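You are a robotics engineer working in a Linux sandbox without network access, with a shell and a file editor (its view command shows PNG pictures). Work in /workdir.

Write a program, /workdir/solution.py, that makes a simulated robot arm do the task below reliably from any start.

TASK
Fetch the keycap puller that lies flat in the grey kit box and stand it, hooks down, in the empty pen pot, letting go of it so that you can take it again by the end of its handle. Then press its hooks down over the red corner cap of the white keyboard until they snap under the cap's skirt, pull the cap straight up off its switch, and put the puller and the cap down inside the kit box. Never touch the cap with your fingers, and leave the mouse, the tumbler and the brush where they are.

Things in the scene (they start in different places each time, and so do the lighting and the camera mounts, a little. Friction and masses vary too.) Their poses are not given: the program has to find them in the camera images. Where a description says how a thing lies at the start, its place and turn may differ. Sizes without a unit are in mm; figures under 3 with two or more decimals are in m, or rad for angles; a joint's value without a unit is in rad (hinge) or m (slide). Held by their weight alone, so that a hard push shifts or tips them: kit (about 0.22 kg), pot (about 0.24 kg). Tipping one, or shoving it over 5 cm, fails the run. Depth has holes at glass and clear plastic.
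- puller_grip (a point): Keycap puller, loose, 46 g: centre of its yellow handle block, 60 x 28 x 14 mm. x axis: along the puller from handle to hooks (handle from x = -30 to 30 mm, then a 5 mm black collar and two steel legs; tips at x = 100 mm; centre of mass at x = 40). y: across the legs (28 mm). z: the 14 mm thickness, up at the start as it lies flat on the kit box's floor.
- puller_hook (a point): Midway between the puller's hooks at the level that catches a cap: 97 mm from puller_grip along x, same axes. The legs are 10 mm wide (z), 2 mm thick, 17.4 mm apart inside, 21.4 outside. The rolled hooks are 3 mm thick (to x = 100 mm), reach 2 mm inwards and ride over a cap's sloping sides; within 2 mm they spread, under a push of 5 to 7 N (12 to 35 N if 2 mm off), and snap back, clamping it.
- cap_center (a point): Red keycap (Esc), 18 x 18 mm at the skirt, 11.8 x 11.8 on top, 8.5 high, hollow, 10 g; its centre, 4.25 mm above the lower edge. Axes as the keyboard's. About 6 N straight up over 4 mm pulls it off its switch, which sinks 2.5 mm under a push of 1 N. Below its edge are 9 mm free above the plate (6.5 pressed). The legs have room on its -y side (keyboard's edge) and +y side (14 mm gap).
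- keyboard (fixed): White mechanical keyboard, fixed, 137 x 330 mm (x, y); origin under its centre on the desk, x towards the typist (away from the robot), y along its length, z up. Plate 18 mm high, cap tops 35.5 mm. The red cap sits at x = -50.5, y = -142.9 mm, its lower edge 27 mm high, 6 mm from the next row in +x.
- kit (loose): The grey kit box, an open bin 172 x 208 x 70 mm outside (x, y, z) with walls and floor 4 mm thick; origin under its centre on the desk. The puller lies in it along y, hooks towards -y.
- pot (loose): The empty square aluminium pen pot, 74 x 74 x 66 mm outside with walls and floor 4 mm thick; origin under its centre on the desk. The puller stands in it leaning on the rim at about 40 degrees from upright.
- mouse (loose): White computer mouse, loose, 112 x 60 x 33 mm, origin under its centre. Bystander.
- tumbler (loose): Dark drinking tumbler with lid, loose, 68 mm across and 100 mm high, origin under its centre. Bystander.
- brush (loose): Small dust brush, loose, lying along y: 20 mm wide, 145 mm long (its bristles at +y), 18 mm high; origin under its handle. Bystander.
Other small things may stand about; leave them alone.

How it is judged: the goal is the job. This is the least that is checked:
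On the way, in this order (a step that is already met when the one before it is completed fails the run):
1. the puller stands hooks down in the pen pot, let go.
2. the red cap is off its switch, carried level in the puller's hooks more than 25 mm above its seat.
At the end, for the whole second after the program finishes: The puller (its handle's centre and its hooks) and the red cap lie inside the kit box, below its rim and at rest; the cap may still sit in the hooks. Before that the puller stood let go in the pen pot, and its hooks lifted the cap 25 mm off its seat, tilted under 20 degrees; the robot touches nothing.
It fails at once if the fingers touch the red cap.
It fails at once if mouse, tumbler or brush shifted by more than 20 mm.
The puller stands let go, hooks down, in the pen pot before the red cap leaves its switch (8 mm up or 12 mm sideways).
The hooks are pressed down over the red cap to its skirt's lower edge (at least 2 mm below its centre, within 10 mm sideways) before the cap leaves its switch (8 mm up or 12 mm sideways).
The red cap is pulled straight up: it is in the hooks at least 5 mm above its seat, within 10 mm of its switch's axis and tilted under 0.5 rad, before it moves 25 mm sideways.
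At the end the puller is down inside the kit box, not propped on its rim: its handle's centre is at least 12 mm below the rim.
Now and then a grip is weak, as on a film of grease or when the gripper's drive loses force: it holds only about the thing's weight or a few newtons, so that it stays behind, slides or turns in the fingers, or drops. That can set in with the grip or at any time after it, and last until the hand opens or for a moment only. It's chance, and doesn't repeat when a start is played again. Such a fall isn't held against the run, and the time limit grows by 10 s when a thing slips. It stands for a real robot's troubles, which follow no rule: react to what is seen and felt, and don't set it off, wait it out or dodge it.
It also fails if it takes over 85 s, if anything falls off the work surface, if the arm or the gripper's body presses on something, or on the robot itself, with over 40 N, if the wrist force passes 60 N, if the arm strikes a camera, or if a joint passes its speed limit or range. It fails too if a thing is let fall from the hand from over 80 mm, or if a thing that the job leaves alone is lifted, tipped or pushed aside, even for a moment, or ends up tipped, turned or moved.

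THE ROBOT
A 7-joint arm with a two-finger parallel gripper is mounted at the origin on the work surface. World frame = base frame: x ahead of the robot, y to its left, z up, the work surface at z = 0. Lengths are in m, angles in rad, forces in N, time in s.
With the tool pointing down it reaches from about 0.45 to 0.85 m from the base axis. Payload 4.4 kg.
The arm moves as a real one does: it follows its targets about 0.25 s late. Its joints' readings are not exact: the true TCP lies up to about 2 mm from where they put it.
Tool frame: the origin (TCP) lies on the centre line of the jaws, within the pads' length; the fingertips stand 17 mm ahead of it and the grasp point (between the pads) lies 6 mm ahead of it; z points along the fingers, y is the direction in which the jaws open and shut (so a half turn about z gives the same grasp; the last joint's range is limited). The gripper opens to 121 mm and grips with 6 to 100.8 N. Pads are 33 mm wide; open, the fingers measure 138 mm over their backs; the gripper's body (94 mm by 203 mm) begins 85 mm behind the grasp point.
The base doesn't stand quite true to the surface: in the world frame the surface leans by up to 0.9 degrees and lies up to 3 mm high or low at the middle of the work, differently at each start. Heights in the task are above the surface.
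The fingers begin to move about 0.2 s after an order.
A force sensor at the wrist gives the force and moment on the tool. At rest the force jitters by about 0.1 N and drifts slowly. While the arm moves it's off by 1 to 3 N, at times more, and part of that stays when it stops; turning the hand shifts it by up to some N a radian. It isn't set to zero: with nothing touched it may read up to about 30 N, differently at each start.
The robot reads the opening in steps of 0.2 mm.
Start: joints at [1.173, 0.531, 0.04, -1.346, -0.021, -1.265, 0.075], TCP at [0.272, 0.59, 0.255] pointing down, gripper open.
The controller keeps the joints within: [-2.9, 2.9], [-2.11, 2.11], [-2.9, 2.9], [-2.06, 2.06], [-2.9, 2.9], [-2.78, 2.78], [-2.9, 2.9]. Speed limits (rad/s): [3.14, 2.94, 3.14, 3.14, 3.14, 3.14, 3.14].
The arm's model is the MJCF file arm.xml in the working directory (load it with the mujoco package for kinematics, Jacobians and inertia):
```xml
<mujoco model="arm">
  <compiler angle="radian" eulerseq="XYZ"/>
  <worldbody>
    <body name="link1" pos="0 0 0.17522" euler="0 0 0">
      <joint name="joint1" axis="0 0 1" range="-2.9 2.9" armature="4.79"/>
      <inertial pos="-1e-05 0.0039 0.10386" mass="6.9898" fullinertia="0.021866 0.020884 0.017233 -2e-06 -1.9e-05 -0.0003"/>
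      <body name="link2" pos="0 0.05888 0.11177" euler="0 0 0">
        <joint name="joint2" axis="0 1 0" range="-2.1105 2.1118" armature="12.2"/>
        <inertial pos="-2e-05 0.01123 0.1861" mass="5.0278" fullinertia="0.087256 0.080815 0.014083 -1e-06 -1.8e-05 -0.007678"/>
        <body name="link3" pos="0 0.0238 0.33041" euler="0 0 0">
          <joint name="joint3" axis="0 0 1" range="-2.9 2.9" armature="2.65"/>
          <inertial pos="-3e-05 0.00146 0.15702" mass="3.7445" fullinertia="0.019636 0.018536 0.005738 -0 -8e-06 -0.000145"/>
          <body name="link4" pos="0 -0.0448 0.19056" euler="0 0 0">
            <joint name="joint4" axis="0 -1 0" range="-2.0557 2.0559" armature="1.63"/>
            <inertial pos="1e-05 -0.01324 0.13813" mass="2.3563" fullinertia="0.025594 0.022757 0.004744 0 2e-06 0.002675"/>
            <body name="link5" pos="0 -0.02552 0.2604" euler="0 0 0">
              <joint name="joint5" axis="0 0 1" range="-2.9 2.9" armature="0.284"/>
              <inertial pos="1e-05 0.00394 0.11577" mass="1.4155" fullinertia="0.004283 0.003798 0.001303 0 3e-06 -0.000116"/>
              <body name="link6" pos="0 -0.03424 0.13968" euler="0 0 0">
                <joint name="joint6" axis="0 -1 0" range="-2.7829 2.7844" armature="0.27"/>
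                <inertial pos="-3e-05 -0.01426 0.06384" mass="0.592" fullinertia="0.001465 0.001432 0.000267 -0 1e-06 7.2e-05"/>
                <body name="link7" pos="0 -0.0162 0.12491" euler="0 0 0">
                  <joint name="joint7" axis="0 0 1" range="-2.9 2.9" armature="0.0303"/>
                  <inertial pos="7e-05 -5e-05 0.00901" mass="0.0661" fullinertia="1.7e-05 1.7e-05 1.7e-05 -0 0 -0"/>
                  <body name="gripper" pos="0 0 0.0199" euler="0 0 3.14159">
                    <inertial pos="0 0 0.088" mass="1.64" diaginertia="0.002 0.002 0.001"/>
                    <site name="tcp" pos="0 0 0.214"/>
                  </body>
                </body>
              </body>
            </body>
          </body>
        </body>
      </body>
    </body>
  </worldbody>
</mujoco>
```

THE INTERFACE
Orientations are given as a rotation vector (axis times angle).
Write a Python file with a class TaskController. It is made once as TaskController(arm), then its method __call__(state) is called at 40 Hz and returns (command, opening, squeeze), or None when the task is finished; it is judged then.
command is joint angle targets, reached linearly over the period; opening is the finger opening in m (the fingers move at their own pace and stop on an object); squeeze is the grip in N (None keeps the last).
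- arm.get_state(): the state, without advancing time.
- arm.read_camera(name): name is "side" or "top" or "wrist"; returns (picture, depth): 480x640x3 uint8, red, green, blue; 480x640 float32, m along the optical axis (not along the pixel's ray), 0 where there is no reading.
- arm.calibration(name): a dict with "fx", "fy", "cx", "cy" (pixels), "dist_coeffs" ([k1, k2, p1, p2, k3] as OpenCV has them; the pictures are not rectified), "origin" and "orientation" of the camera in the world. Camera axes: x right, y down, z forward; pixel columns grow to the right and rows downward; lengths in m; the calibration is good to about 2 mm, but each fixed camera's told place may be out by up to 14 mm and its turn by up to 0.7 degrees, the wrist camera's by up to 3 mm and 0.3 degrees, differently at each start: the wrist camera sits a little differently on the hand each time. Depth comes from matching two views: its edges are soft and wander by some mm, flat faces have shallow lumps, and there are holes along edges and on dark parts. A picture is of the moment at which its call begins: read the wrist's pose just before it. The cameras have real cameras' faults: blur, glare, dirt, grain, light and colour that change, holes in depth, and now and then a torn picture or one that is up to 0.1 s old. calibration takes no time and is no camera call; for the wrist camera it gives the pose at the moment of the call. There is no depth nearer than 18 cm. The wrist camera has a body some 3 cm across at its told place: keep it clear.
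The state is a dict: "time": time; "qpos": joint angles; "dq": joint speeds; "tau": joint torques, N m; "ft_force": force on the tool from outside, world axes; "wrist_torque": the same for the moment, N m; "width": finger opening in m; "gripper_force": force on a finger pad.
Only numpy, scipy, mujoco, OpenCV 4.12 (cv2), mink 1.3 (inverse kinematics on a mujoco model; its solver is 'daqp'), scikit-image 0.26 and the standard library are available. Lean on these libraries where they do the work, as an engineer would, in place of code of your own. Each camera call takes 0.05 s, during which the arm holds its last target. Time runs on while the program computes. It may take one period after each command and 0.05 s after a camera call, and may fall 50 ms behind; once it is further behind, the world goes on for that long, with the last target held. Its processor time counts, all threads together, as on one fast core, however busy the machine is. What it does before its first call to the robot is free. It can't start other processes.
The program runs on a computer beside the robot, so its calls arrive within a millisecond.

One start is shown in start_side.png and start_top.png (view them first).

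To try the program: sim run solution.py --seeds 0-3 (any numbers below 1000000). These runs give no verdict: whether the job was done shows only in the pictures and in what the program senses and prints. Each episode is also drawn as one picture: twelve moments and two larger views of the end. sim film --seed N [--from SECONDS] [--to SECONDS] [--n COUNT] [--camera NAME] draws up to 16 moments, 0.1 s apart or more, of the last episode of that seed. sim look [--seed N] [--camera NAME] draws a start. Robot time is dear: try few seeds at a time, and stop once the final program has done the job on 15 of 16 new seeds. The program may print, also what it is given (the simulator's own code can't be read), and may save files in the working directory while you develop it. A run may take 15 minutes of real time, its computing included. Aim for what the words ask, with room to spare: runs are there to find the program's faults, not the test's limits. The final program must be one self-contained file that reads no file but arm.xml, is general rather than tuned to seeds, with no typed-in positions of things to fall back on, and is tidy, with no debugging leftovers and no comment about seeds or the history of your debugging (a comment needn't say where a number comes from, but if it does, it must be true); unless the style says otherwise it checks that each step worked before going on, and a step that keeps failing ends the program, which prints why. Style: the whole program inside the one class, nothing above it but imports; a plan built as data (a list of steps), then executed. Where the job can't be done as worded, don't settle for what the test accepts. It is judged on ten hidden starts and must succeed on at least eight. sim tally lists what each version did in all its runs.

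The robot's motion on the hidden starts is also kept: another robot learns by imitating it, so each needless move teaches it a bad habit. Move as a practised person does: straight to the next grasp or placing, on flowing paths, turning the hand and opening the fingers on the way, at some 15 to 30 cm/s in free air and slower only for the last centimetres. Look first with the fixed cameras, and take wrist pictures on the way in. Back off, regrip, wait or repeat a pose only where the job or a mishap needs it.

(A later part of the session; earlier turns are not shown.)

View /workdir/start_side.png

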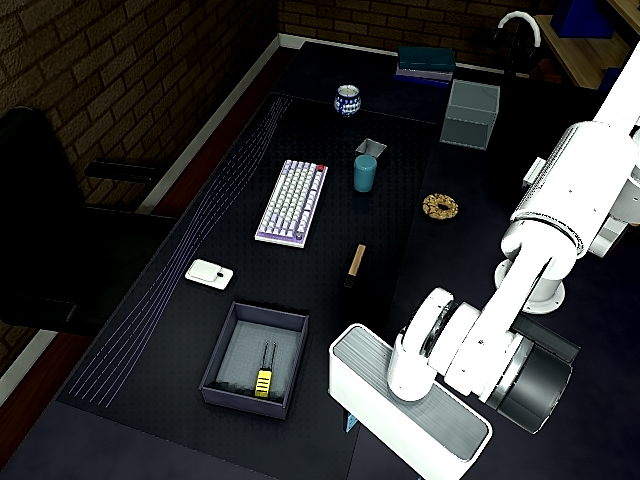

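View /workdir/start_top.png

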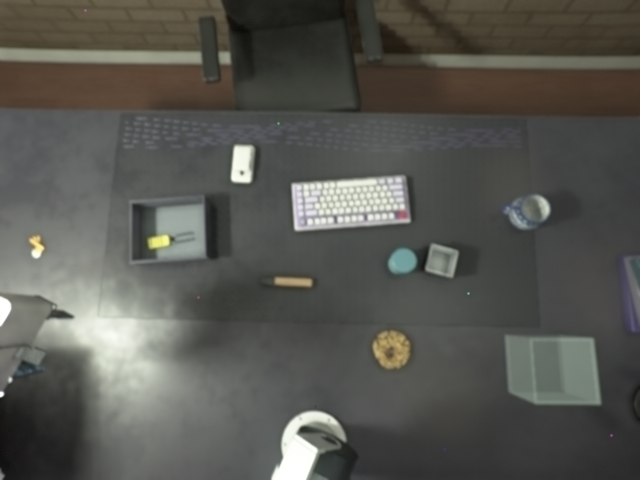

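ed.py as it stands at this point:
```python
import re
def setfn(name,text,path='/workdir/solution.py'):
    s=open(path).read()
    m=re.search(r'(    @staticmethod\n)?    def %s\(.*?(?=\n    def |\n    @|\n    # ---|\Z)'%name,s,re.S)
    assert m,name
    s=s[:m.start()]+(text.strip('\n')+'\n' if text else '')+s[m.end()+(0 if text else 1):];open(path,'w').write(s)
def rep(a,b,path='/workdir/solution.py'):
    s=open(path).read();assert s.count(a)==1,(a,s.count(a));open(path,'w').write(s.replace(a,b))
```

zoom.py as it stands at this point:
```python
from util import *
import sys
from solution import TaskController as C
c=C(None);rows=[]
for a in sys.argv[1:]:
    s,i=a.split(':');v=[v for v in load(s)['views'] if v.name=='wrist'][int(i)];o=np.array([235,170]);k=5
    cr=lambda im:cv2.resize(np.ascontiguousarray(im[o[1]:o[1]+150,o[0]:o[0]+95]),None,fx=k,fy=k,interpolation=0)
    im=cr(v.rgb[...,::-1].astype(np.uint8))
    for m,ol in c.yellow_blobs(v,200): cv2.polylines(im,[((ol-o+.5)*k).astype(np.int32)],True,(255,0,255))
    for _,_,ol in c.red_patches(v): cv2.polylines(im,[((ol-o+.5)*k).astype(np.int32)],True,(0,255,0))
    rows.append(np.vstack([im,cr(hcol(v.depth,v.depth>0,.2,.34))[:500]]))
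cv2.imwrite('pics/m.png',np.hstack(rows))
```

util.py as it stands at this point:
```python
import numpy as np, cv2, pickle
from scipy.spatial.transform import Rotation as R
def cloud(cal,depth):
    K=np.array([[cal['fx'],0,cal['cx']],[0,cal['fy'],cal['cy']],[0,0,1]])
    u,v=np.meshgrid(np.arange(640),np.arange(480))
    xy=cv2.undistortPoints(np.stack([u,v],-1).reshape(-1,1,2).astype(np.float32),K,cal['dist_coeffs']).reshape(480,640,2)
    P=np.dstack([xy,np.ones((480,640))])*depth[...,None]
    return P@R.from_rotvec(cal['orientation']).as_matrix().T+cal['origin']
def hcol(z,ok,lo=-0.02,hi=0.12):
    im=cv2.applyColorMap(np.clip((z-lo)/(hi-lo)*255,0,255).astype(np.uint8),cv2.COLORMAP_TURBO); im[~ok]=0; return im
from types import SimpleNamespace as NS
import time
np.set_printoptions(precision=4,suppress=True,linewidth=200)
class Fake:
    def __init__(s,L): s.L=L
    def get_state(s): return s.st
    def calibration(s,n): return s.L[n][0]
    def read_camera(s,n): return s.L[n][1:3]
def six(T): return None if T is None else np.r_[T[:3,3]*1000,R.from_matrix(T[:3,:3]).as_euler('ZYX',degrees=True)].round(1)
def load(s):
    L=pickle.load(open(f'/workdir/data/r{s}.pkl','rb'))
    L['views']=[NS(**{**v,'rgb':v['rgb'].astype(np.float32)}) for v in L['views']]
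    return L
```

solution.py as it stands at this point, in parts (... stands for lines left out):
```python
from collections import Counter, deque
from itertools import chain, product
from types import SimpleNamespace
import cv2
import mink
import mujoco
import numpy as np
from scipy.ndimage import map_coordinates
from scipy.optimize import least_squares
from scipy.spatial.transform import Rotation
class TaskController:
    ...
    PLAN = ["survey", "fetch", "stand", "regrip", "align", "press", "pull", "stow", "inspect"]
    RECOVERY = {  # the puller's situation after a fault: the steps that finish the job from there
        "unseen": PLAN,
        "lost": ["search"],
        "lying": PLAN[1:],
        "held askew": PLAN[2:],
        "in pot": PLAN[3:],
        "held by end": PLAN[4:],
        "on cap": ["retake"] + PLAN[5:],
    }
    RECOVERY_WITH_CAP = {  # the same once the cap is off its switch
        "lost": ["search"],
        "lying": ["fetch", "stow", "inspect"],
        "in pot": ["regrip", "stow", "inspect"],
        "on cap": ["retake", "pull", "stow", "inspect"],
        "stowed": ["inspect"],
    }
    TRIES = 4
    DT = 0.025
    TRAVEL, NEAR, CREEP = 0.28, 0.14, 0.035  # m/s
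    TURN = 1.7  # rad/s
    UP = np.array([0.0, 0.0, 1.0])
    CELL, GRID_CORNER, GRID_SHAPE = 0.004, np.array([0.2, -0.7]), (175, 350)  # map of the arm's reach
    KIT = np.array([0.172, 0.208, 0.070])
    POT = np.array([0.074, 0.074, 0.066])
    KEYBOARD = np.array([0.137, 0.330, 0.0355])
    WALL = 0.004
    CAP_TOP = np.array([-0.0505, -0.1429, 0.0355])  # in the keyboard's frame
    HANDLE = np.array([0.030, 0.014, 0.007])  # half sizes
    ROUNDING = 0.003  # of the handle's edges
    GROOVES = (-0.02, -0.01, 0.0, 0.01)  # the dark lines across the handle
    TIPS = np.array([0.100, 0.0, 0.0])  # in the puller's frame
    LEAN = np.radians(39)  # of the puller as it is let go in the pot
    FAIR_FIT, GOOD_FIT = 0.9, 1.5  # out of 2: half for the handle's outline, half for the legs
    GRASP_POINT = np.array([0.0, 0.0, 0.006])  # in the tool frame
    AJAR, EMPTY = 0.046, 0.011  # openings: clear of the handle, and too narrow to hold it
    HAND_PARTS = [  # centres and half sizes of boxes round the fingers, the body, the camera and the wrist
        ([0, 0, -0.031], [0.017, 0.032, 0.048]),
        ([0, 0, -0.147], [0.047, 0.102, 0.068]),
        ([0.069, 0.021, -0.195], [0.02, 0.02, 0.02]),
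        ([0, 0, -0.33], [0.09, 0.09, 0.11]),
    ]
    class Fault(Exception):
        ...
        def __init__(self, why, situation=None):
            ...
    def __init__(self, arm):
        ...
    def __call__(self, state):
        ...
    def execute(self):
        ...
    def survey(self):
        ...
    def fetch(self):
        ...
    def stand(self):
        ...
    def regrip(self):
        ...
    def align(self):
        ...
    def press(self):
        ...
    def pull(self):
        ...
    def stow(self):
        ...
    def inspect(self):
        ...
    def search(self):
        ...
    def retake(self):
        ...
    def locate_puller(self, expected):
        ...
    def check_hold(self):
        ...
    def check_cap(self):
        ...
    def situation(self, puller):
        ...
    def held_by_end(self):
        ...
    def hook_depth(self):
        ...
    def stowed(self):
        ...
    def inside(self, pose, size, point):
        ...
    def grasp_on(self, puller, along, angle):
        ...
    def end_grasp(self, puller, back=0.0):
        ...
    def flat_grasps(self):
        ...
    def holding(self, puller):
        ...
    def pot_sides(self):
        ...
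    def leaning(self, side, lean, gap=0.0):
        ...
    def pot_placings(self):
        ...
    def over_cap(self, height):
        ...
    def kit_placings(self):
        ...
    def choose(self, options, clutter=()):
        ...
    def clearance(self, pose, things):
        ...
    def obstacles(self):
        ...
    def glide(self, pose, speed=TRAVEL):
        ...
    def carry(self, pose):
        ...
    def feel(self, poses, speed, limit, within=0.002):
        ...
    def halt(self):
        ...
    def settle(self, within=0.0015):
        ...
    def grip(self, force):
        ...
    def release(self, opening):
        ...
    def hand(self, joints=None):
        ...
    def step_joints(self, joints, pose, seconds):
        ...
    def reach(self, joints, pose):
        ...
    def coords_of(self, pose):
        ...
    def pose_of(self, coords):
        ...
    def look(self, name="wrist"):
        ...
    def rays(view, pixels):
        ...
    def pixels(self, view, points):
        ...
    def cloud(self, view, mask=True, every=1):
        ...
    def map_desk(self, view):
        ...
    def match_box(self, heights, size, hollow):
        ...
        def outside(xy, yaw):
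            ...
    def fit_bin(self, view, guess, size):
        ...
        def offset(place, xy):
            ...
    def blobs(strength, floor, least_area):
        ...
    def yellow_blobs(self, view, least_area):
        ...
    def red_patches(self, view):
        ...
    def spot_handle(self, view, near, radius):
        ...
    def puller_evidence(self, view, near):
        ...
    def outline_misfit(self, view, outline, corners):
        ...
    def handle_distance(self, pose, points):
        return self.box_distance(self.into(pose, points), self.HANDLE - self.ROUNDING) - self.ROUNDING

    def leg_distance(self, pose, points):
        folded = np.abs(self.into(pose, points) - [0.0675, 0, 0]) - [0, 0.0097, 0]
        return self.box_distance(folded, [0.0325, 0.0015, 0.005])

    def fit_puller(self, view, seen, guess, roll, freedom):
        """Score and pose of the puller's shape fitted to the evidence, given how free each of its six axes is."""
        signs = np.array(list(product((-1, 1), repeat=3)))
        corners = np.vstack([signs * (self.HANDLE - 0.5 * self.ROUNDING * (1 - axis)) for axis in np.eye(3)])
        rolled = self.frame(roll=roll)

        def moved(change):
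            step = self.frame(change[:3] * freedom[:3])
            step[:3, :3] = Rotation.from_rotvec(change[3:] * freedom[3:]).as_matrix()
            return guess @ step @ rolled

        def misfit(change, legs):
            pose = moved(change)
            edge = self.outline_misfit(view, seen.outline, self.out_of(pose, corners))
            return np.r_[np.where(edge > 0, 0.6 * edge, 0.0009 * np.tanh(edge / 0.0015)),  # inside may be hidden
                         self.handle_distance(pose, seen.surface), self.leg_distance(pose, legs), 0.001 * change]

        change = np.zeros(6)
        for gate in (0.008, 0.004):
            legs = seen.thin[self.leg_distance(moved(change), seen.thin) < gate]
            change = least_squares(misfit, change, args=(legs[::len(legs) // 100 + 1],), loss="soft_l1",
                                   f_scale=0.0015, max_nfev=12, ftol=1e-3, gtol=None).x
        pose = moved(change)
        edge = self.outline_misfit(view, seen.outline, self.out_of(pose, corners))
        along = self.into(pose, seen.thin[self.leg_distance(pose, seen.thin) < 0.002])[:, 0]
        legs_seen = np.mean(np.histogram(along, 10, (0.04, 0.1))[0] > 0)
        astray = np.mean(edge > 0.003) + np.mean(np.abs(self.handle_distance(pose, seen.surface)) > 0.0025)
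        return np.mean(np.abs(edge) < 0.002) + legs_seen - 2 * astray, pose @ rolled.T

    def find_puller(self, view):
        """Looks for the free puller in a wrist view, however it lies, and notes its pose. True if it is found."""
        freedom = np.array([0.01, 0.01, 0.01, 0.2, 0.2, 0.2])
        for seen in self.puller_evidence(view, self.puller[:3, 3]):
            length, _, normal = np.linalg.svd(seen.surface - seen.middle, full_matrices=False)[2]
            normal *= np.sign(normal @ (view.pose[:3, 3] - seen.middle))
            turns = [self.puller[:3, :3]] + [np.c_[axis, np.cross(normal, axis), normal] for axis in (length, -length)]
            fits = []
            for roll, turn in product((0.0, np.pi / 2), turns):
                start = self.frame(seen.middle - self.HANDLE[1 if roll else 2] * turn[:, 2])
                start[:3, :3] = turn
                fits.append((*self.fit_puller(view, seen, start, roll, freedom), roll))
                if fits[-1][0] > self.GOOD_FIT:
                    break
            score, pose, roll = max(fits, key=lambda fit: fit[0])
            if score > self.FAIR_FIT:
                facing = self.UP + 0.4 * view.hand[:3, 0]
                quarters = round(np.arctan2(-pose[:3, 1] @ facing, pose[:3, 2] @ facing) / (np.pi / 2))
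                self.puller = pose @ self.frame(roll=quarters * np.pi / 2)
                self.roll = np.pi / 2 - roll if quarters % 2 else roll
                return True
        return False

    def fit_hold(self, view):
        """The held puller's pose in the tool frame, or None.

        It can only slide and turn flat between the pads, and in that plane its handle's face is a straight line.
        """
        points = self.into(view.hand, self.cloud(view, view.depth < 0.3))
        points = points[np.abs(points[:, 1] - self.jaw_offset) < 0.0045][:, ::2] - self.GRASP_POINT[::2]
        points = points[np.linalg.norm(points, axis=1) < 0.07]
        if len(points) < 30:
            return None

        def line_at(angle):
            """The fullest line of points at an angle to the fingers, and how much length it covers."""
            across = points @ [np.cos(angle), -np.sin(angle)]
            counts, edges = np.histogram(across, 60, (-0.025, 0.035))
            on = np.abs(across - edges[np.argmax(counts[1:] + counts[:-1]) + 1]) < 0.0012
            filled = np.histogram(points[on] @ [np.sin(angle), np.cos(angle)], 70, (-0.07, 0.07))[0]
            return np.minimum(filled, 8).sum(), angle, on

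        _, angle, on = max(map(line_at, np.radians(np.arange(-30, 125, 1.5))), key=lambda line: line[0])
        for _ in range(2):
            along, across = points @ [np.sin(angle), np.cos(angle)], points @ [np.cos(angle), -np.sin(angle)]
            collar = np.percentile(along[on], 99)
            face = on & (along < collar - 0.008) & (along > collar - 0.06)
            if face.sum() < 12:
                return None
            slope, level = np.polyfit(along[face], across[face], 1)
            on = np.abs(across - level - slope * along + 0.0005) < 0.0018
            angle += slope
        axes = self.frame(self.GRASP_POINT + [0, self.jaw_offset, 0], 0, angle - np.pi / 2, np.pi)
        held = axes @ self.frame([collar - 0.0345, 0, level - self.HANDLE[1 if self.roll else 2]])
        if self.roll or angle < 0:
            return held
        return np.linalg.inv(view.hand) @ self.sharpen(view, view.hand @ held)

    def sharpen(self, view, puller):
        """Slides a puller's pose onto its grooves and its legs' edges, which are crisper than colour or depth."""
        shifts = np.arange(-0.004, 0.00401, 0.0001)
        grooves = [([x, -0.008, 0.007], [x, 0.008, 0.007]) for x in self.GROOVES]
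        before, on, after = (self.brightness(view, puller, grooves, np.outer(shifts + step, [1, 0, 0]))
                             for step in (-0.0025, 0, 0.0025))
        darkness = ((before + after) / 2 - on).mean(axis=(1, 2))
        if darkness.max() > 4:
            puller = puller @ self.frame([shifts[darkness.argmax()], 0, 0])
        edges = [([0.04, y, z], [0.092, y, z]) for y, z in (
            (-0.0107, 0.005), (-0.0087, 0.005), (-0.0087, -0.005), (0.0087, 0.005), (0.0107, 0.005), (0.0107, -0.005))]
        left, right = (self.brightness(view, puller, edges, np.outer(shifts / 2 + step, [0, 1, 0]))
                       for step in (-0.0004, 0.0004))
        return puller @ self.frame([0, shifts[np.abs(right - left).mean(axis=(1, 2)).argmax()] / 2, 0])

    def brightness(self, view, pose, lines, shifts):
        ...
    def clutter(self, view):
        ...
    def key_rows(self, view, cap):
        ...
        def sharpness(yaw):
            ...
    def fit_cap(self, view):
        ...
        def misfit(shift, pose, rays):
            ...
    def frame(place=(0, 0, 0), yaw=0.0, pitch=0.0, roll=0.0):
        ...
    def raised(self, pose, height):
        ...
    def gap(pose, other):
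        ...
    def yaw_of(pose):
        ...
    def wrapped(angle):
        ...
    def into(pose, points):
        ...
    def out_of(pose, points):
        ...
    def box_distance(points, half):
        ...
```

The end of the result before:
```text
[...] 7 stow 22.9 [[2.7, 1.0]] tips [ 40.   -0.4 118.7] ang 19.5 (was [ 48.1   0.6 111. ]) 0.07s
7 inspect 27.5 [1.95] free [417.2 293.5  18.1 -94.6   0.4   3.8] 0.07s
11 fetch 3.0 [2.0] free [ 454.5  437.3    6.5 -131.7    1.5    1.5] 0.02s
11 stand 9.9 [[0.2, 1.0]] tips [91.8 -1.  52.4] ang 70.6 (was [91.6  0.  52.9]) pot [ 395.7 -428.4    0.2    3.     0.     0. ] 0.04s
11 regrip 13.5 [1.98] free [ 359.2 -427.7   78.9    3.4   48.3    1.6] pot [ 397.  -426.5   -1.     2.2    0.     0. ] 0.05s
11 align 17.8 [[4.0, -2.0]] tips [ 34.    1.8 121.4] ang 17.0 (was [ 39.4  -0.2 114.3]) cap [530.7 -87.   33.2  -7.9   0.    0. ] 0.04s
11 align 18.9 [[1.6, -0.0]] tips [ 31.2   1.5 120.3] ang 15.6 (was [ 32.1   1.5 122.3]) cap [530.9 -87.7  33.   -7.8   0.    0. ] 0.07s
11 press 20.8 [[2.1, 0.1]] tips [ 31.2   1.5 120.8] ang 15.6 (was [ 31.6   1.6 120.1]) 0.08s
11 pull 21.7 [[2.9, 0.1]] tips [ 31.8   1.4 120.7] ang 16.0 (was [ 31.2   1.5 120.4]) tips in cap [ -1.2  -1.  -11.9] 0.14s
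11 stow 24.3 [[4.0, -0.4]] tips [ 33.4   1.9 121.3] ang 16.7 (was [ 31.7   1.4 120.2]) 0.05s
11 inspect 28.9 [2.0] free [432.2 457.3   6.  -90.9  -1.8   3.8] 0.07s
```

```bash
cd /workdir; export OPENBLAS_NUM_THREADS=1 OMP_NUM_THREADS=1; python - <<'E'
from ed import *
rep("        held = axes @ self.frame([collar - 0.0345, 0,","        collar += 0.003 * np.cos(angle) ** 2  # depth loses the end of a face that it sees at a slant\n        held = axes @ self.frame([collar - 0.0345, 0,")
rep("np.arange(-0.004, 0.00401, 0.0001)","np.linspace(-0.0045, 0.0045, 61)")
rep('''            length, _, normal = np.linalg.svd(seen.surface - seen.middle, full_matrices=False)[2]
            normal *= np.sign(normal @ (view.pose[:3, 3] - seen.middle))
            turns = [self.puller[:3, :3]] + [np.c_[axis, np.cross(normal, axis), normal] for axis in (length, -length)]
            fits = []
            for roll, turn in product((0.0, np.pi / 2), turns):
                start = self.frame(seen.middle - self.HANDLE[1 if roll else 2] * turn[:, 2])
''','''            eye = view.pose[:3, 3]
            normal = np.linalg.eigh(np.cov(seen.surface.T))[1][:, 0]
            normal *= np.sign(normal @ (eye - seen.middle))
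            rays = np.c_[seen.outline, np.ones(len(seen.outline))] @ view.pose[:3, :3].T
            face = eye + rays * ((seen.middle - eye) @ normal / np.minimum(rays @ normal, -0.1))[:, None]
            length = np.cross(normal, np.linalg.eigh(np.cov(face.T))[1][:, 1])
            length /= np.linalg.norm(length)
            turns = [self.puller[:3, :3]] + [np.c_[axis, np.cross(normal, axis), normal] for axis in (length, -length)]
            fits = []
            for roll, turn in product((0.0, np.pi / 2), turns):
                start = self.frame(face.mean(axis=0) - self.HANDLE[1 if roll else 2] * turn[:, 2])
''')
rep("        freedom = np.array([0.01, 0.01, 0.01, 0.2, 0.2, 0.2])\n","");rep("start, roll, freedom)","start, roll)");rep("guess, roll, freedom)","guess, roll)")
rep("change[:3] * freedom[:3]","0.01 * change[:3]");rep("change[3:] * freedom[3:]","0.2 * change[3:]");rep(" fitted to the evidence, given how free each of its six axes is."," fitted to the evidence.")
E
python fits.py 0 1 7 11 | grep free; python zoom.py 0:3 0:8 7:9 11:6
cat > tilt.py <<'E'
from util import *
import sys
from solution import TaskController as C
from scipy.optimize import least_squares
c=C(None)
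def captilt(v):
    for mid,P,ol in c.red_patches(v):
        if np.linalg.norm(mid-v.hand[:3,3])>.15: continue
        T0=c.frame(mid,c.yaw_of(v.ctx['cap']));rays=c.rays(v,ol[::2])
        sh=np.array([[x*h,y*h,z] for h,z in((.0059,0),(.009,-.0085)) for x in(-1,1) for y in(-1,1)])
        def f(x):
            T=T0@c.frame(x[:3]*1e-3,0,*np.radians(x[3:]));q=c.into(T,P)
            return 1e3*np.r_[np.maximum(q[:,2],(abs(q[:,:2]).max(1)-.0059+q[:,2]*.365)*.94),.3*c.outline_misfit(v,rays,c.out_of(T,sh))]
        return min((least_squares(f,[0,0,1,a,.1],loss='soft_l1') for a in(-20,.1,20)),key=lambda r:r.cost).x[3:].round(0)
if __name__=='__main__':
  for s in sys.argv[1:]: print(s,[(v.step,captilt(v)) for v in load(s)['views'] if v.step in('press','pull')])
E
python tilt.py 0 1 7 11
```

View /workdir/pics/m.png

```text
0 fetch 2.5 [1.85] free [497.9 267.9  18.   86.4   2.6  -1.4] 0.03s
0 regrip 12.1 [1.11, 1.04, 1.0, -0.33, -0.26, 1.0] free [ 479.5 -422.1   86.4   88.5   46.6   -1.2] pot [ 482.6 -379.6    1.2   -2.8    0.     0. ] 0.16s
0 stow 30.4 [0.83, 1.99] free [ 509.1  333.4   18.  -100.3   -1.1   -3. ] 0.03s
1 fetch 2.7 [1.99] free [469.1 216.7  14.2 -89.8   0.8  -1.4] 0.02s
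1 regrip 11.5 [1.99] free [ 528.2 -253.    83.4 -100.3   48.1   -1.2] pot [ 525.5 -291.1    3.6   -8.     0.     0. ] 0.05s
1 inspect 26.1 [2.0] free [477.6 222.8  13.8 -87.9  -0.9  -0.8] 0.03s
7 fetch 2.5 [1.97] free [388.4 214.7  16.7  42.1   1.2   1.3] 0.03s
7 regrip 11.6 [1.75] free [ 508.3 -259.1   80.7   15.1   48.2   -3.1] pot [ 544.4 -245.8    0.4   18.3    0.     0. ] 0.05s
7 inspect 27.5 [1.96] free [416.7 293.7  18.1 -94.9   0.3   3.5] 0.02s
11 fetch 3.0 [2.0] free [ 454.8  437.3    6.5 -130.7    1.4    2. ] 0.04s
11 regrip 13.5 [1.94] free [ 359.1 -427.7   79.     3.4   48.3    2. ] pot [ 397.  -426.5   -1.     2.2    0.     0. ] 0.06s
11 inspect 28.9 [2.0] free [432.1 457.2   6.  -89.8  -1.2   2.1] 0.03s
0 [('pull', array([22., 14.]))]
1 [('press', array([ 7., -3.])), ('pull', array([8., 1.]))]
7 [('press', array([-2.,  2.])), ('pull', array([15., -3.]))]
11 [('press', array([-0.,  0.])), ('pull', array([8., 3.]))]
```

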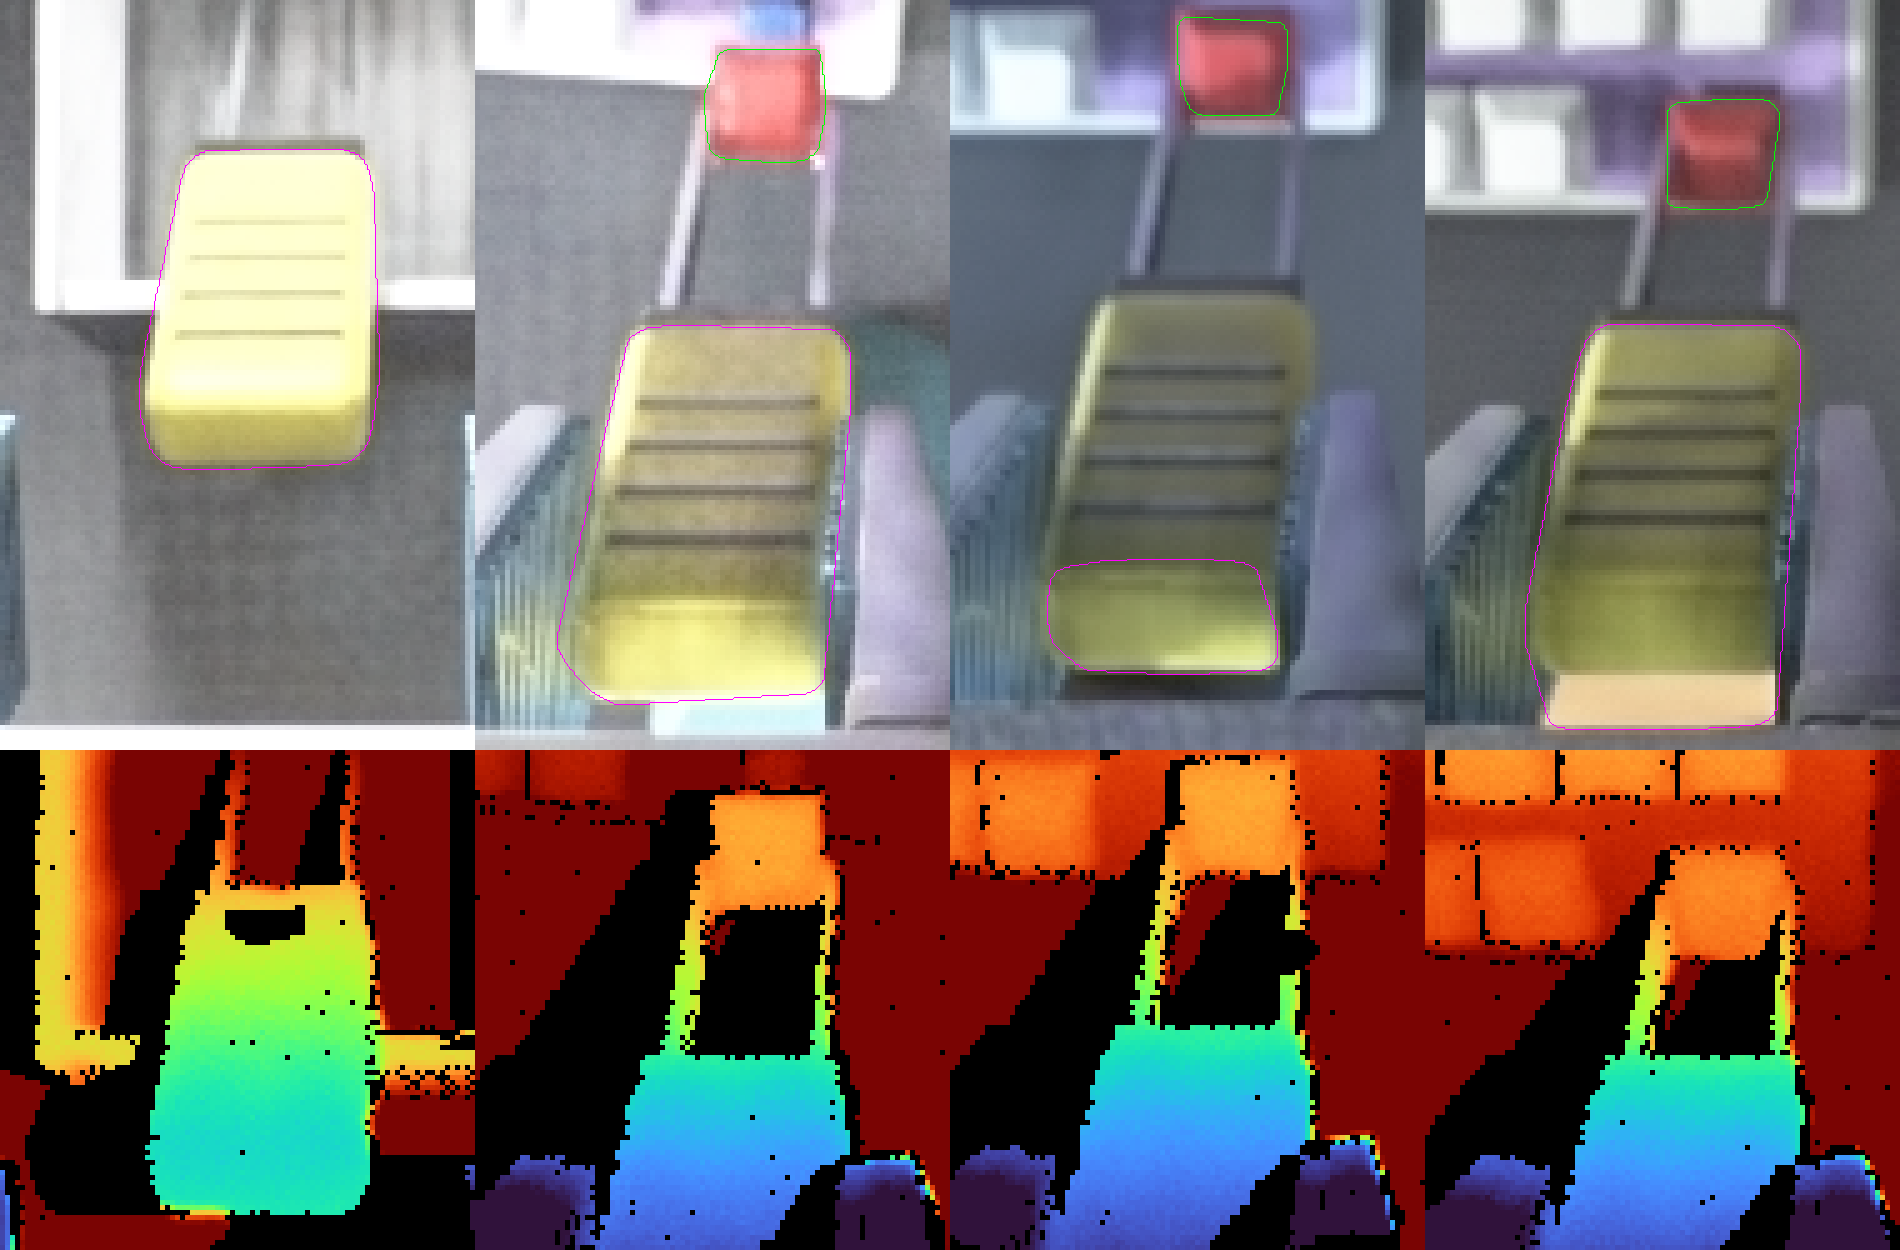

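```bash
cd /workdir; export OPENBLAS_NUM_THREADS=1; python - <<'E'
from ed import *
rep('''            legs = seen.thin[self.leg_distance(moved(change), seen.thin) < gate]
''','''            pose = moved(change)
            along = self.into(pose, seen.thin)[:, 0]
            legs = seen.thin[(self.leg_distance(pose, seen.thin) < gate) & (along > 0.045) & (along < 0.095)]
''')
rep("for gate in (0.008, 0.004):","for gate in (-1, 0.003):  # first the handle alone, then with the legs")
E
python fits.py 0 1 7 11 | grep free
cat > over.py <<'E'
from util import *
import sys
from solution import TaskController as C
ims=[]
for a in sys.argv[1:]:
    s,i=a.split(':');v=[v for v in load(s)['views'] if v.name=='wrist'][int(i)]
    c=C(None);c.__dict__.update({k:x for k,x in v.ctx.items() if x is not None});T=v.hand@c.fit_hold(v);K=c.fit_cap(v)
    o=(c.pixels(v,c.out_of(T,c.TIPS))[0]-[25,45]).astype(int);k=9
    im=cv2.resize(np.ascontiguousarray(v.rgb[o[1]:o[1]+75,o[0]:o[0]+52,::-1].astype(np.uint8)),None,fx=k,fy=k,interpolation=cv2.INTER_CUBIC)
    def pl(T,P,col): cv2.polylines(im,[((c.pixels(v,c.out_of(T,np.array(P)*1e-3))-o+.5)*k).astype(np.int32)],True,col)
    for y in(-1,1): pl(T,[[35,y*8.7,5],[100,y*8.7,5],[100,y*10.7,5],[35,y*10.7,5]],(0,255,0))
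    for h,z in((5.9,0),(9,-8.5)): pl(K,[[h,h,z],[h,-h,z],[-h,-h,z],[-h,h,z]],(0,255,255))
    ims.append(im)
cv2.imwrite('pics/m.png',np.vstack([np.hstack(ims[0::2]),np.hstack(ims[1::2])]))
E
python over.py 0:4 0:6 1:3 1:4 7:3 7:4 11:3 11:4
```

View /workdir/pics/m.png

```text
0 fetch 2.5 [1.85] free [497.9 268.1  17.3  86.1   0.8  -0.5] 0.03s
0 regrip 12.1 [2.0] free [ 479.6 -417.1   80.8   88.2   48.1   -1. ] pot [ 482.6 -379.6    1.2   -2.8    0.     0. ] 0.06s
0 stow 30.4 [0.83, 1.98] free [508.8 333.6  18.7 -99.9   1.3  -2.4] 0.04s
1 fetch 2.7 [2.0] free [469.  216.   14.1 -90.    1.3  -1.4] 0.03s
1 regrip 11.5 [1.99] free [ 529.2 -253.4   83.1  -99.    47.9   -1.2] pot [ 525.5 -291.1    3.6   -8.     0.     0. ] 0.05s
1 inspect 26.1 [2.0] free [477.6 222.9  13.9 -87.9   1.   -2.3] 0.03s
7 fetch 2.5 [1.99] free [387.9 214.   16.7  41.6   1.3   0.5] 0.04s
7 regrip 11.6 [1.97] free [ 509.1 -259.8   80.2   18.8   48.1    0.4] pot [ 544.4 -245.8    0.4   18.3    0.     0. ] 0.06s
7 inspect 27.5 [1.97] free [416.9 293.4  18.  -94.4   1.8   2.3] 0.02s
11 fetch 3.0 [1.98] free [ 455.2  437.6    6.6 -130.3    0.9   -0.9] 0.04s
11 regrip 13.5 [2.0] free [ 359.5 -427.6   78.6    3.1   48.4    2. ] pot [ 397.  -426.5   -1.     2.2    0.     0. ] 0.05s
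11 inspect 28.9 [2.0] free [432.  457.7   6.  -89.8   0.9  -0.6] 0.02s
```

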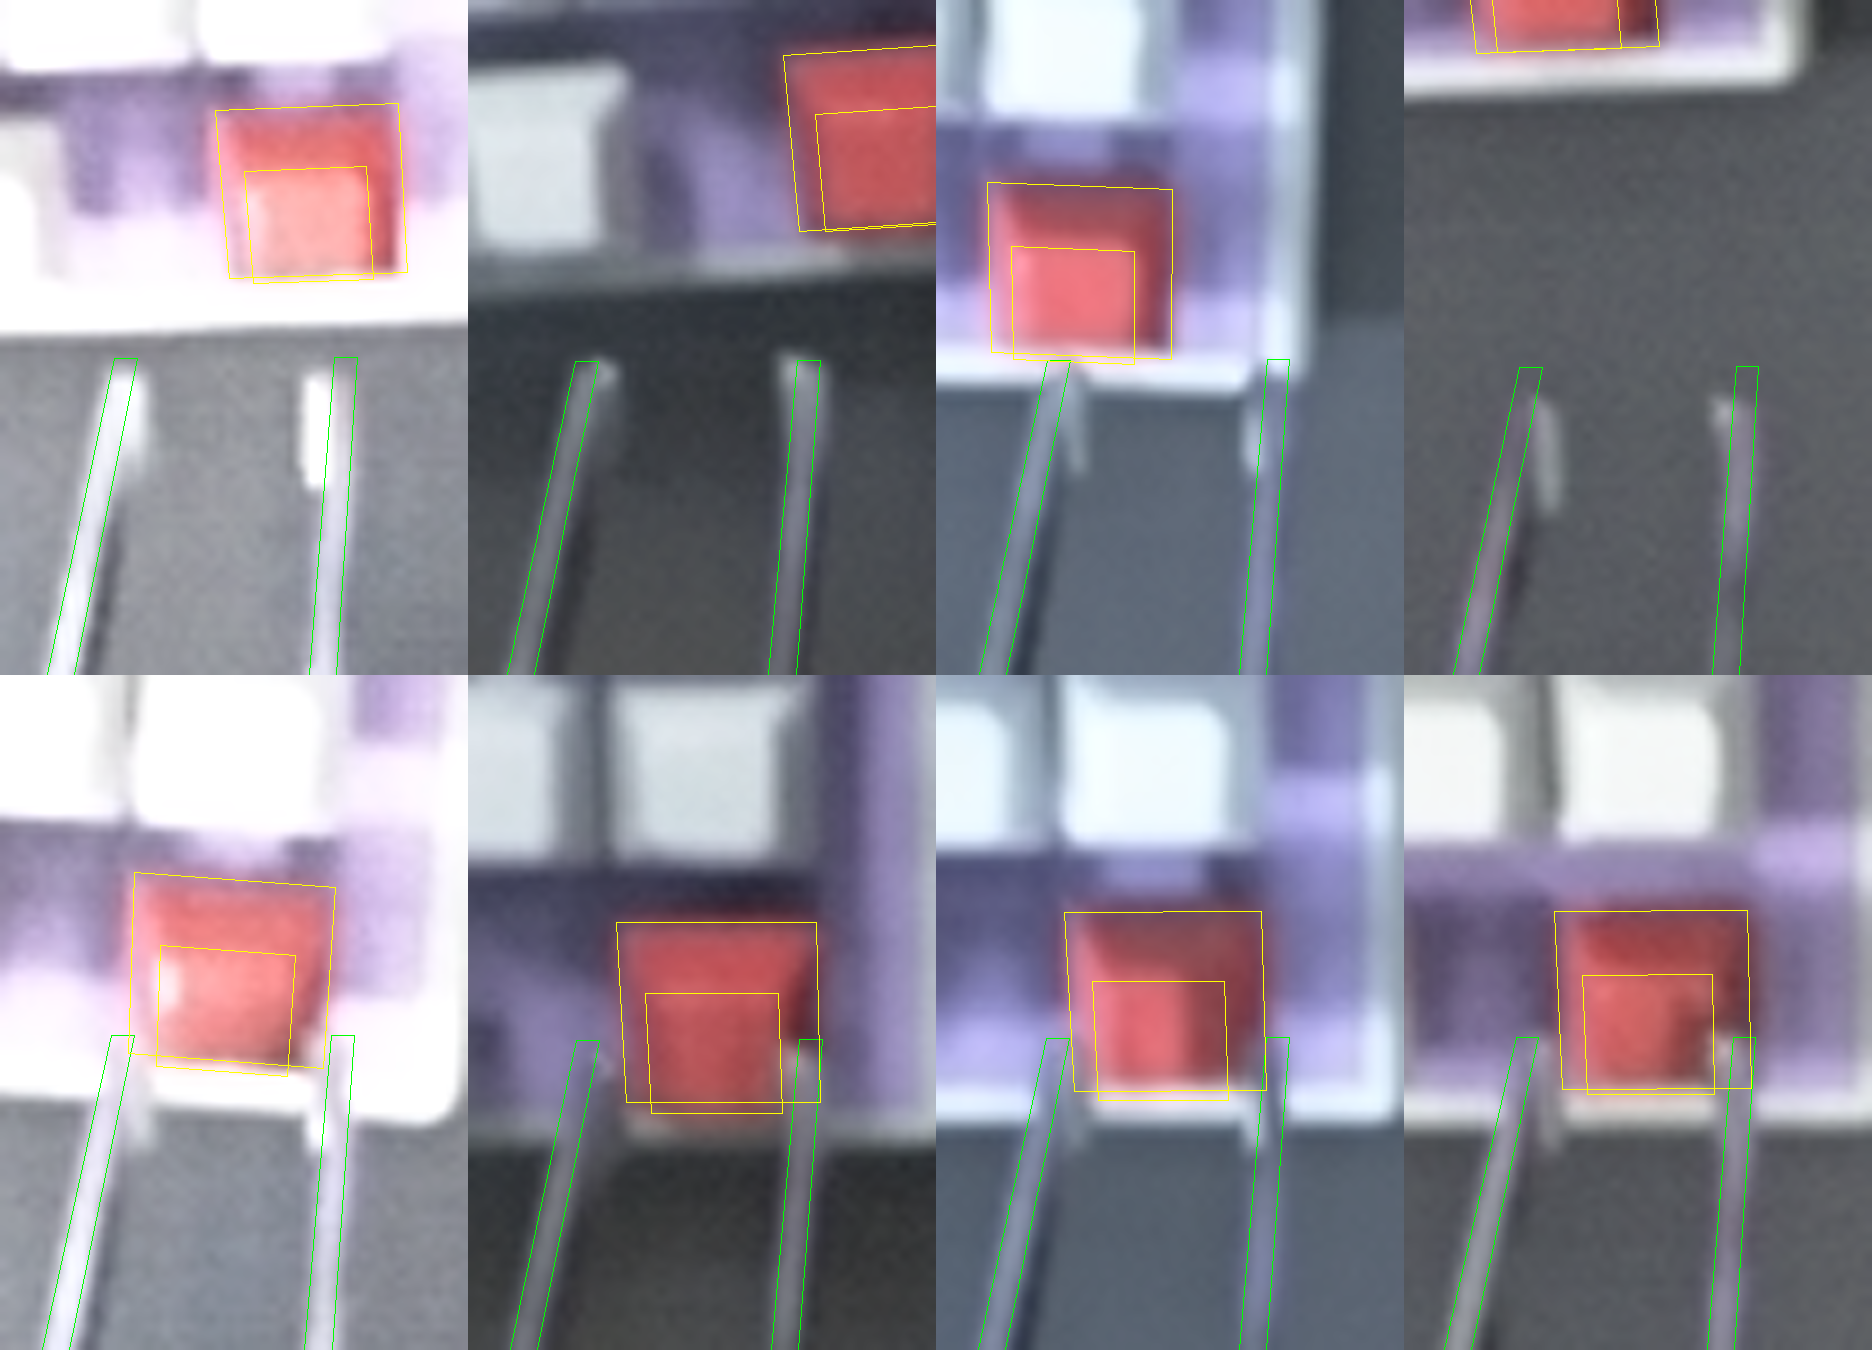

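```bash
cd /workdir; export OPENBLAS_NUM_THREADS=1; cat > tip.py <<'E'
from util import *
import sys
from solution import TaskController as C
for s in sys.argv[1:]:
  for v in load(s)['views']:
    if v.step not in('align','hook') or v.t>30: continue
    c=C(None);c.__dict__.update({k:x for k,x in v.ctx.items() if x is not None});h=c.fit_hold(v);T=v.hand@h;x0=c.out_of(h,c.TIPS)[0]*1e3
    sh=np.linspace(-.004,.004,41)
    def ridge(a,b):
        l,m,r=(c.brightness(v,T,[([a,y+d,.005],[b,y+d,.005]) for y in(-.0087,.0087)],np.outer(sh,[0,0,1])) for d in(-.004,0,.004))
        return np.maximum(np.maximum(np.minimum(m-l,m-r),np.minimum(l-m,r-m)),0).mean(axis=(1,2))
    sc=ridge(.094,.1)-ridge(.1,.106)
    P=c.into(T,c.cloud(v,v.depth<.34));eye=c.into(T,v.pose[:3,3]);L=P[(abs(abs(P[:,1])-.0095)<.0025)&(P[:,0]>.08)&(P[:,0]<.103)&(abs(P[:,2])<.01)]
    z=eye[2]+(L[:,2]-eye[2])*(.1-eye[0])/(L[:,0]-eye[0])
    M=P[(abs(abs(P[:,1])-.0095)<.0025)&(P[:,0]>.06)&(P[:,0]<.095)&(abs(P[:,2])<.01)]
    print(s,'%.1f'%v.t,'face %.1f'%x0,'lum %.1f (%.0f)'%(x0+sh[sc.argmax()]*1e3,sc.max()),'depthend %.1f'%(x0+np.sort(z)[-3]*1e3-5 if len(z)>3 else 0),len(z),'legtop %.1f'%(x0+np.percentile(M[:,2],85)*1e3-5))
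E
python tip.py 0 1 7 11
```

```text
0 16.3 face 36.1 lum 34.3 (64) depthend 33.7 91 legtop 35.7
0 17.2 face 35.4 lum 32.2 (24) depthend 34.7 108 legtop 35.4
0 17.5 face 35.1 lum 31.5 (25) depthend 34.7 108 legtop 35.6
0 20.7 face 36.3 lum 37.5 (13) depthend 40.6 215 legtop 36.3
1 15.5 face 40.0 lum 40.4 (67) depthend 38.8 93 legtop 40.1
1 16.4 face 41.2 lum 39.8 (9) depthend 39.5 113 legtop 40.5
7 15.3 face 40.6 lum 36.8 (24) depthend 38.4 75 legtop 40.3
7 16.3 face 40.3 lum 36.3 (54) depthend 39.3 99 legtop 40.1
7 16.9 face 40.7 lum 39.3 (53) depthend 41.9 90 legtop 40.2
7 17.4 face 41.2 lum 38.8 (49) depthend 39.3 93 legtop 40.3
7 17.9 face 40.8 lum 36.8 (15) depthend 39.3 105 legtop 40.5
11 17.8 face 34.0 lum 30.6 (35) depthend 29.0 68 legtop 32.1
11 18.9 face 31.2 lum 27.2 (35) depthend 31.0 99 legtop 31.4
```

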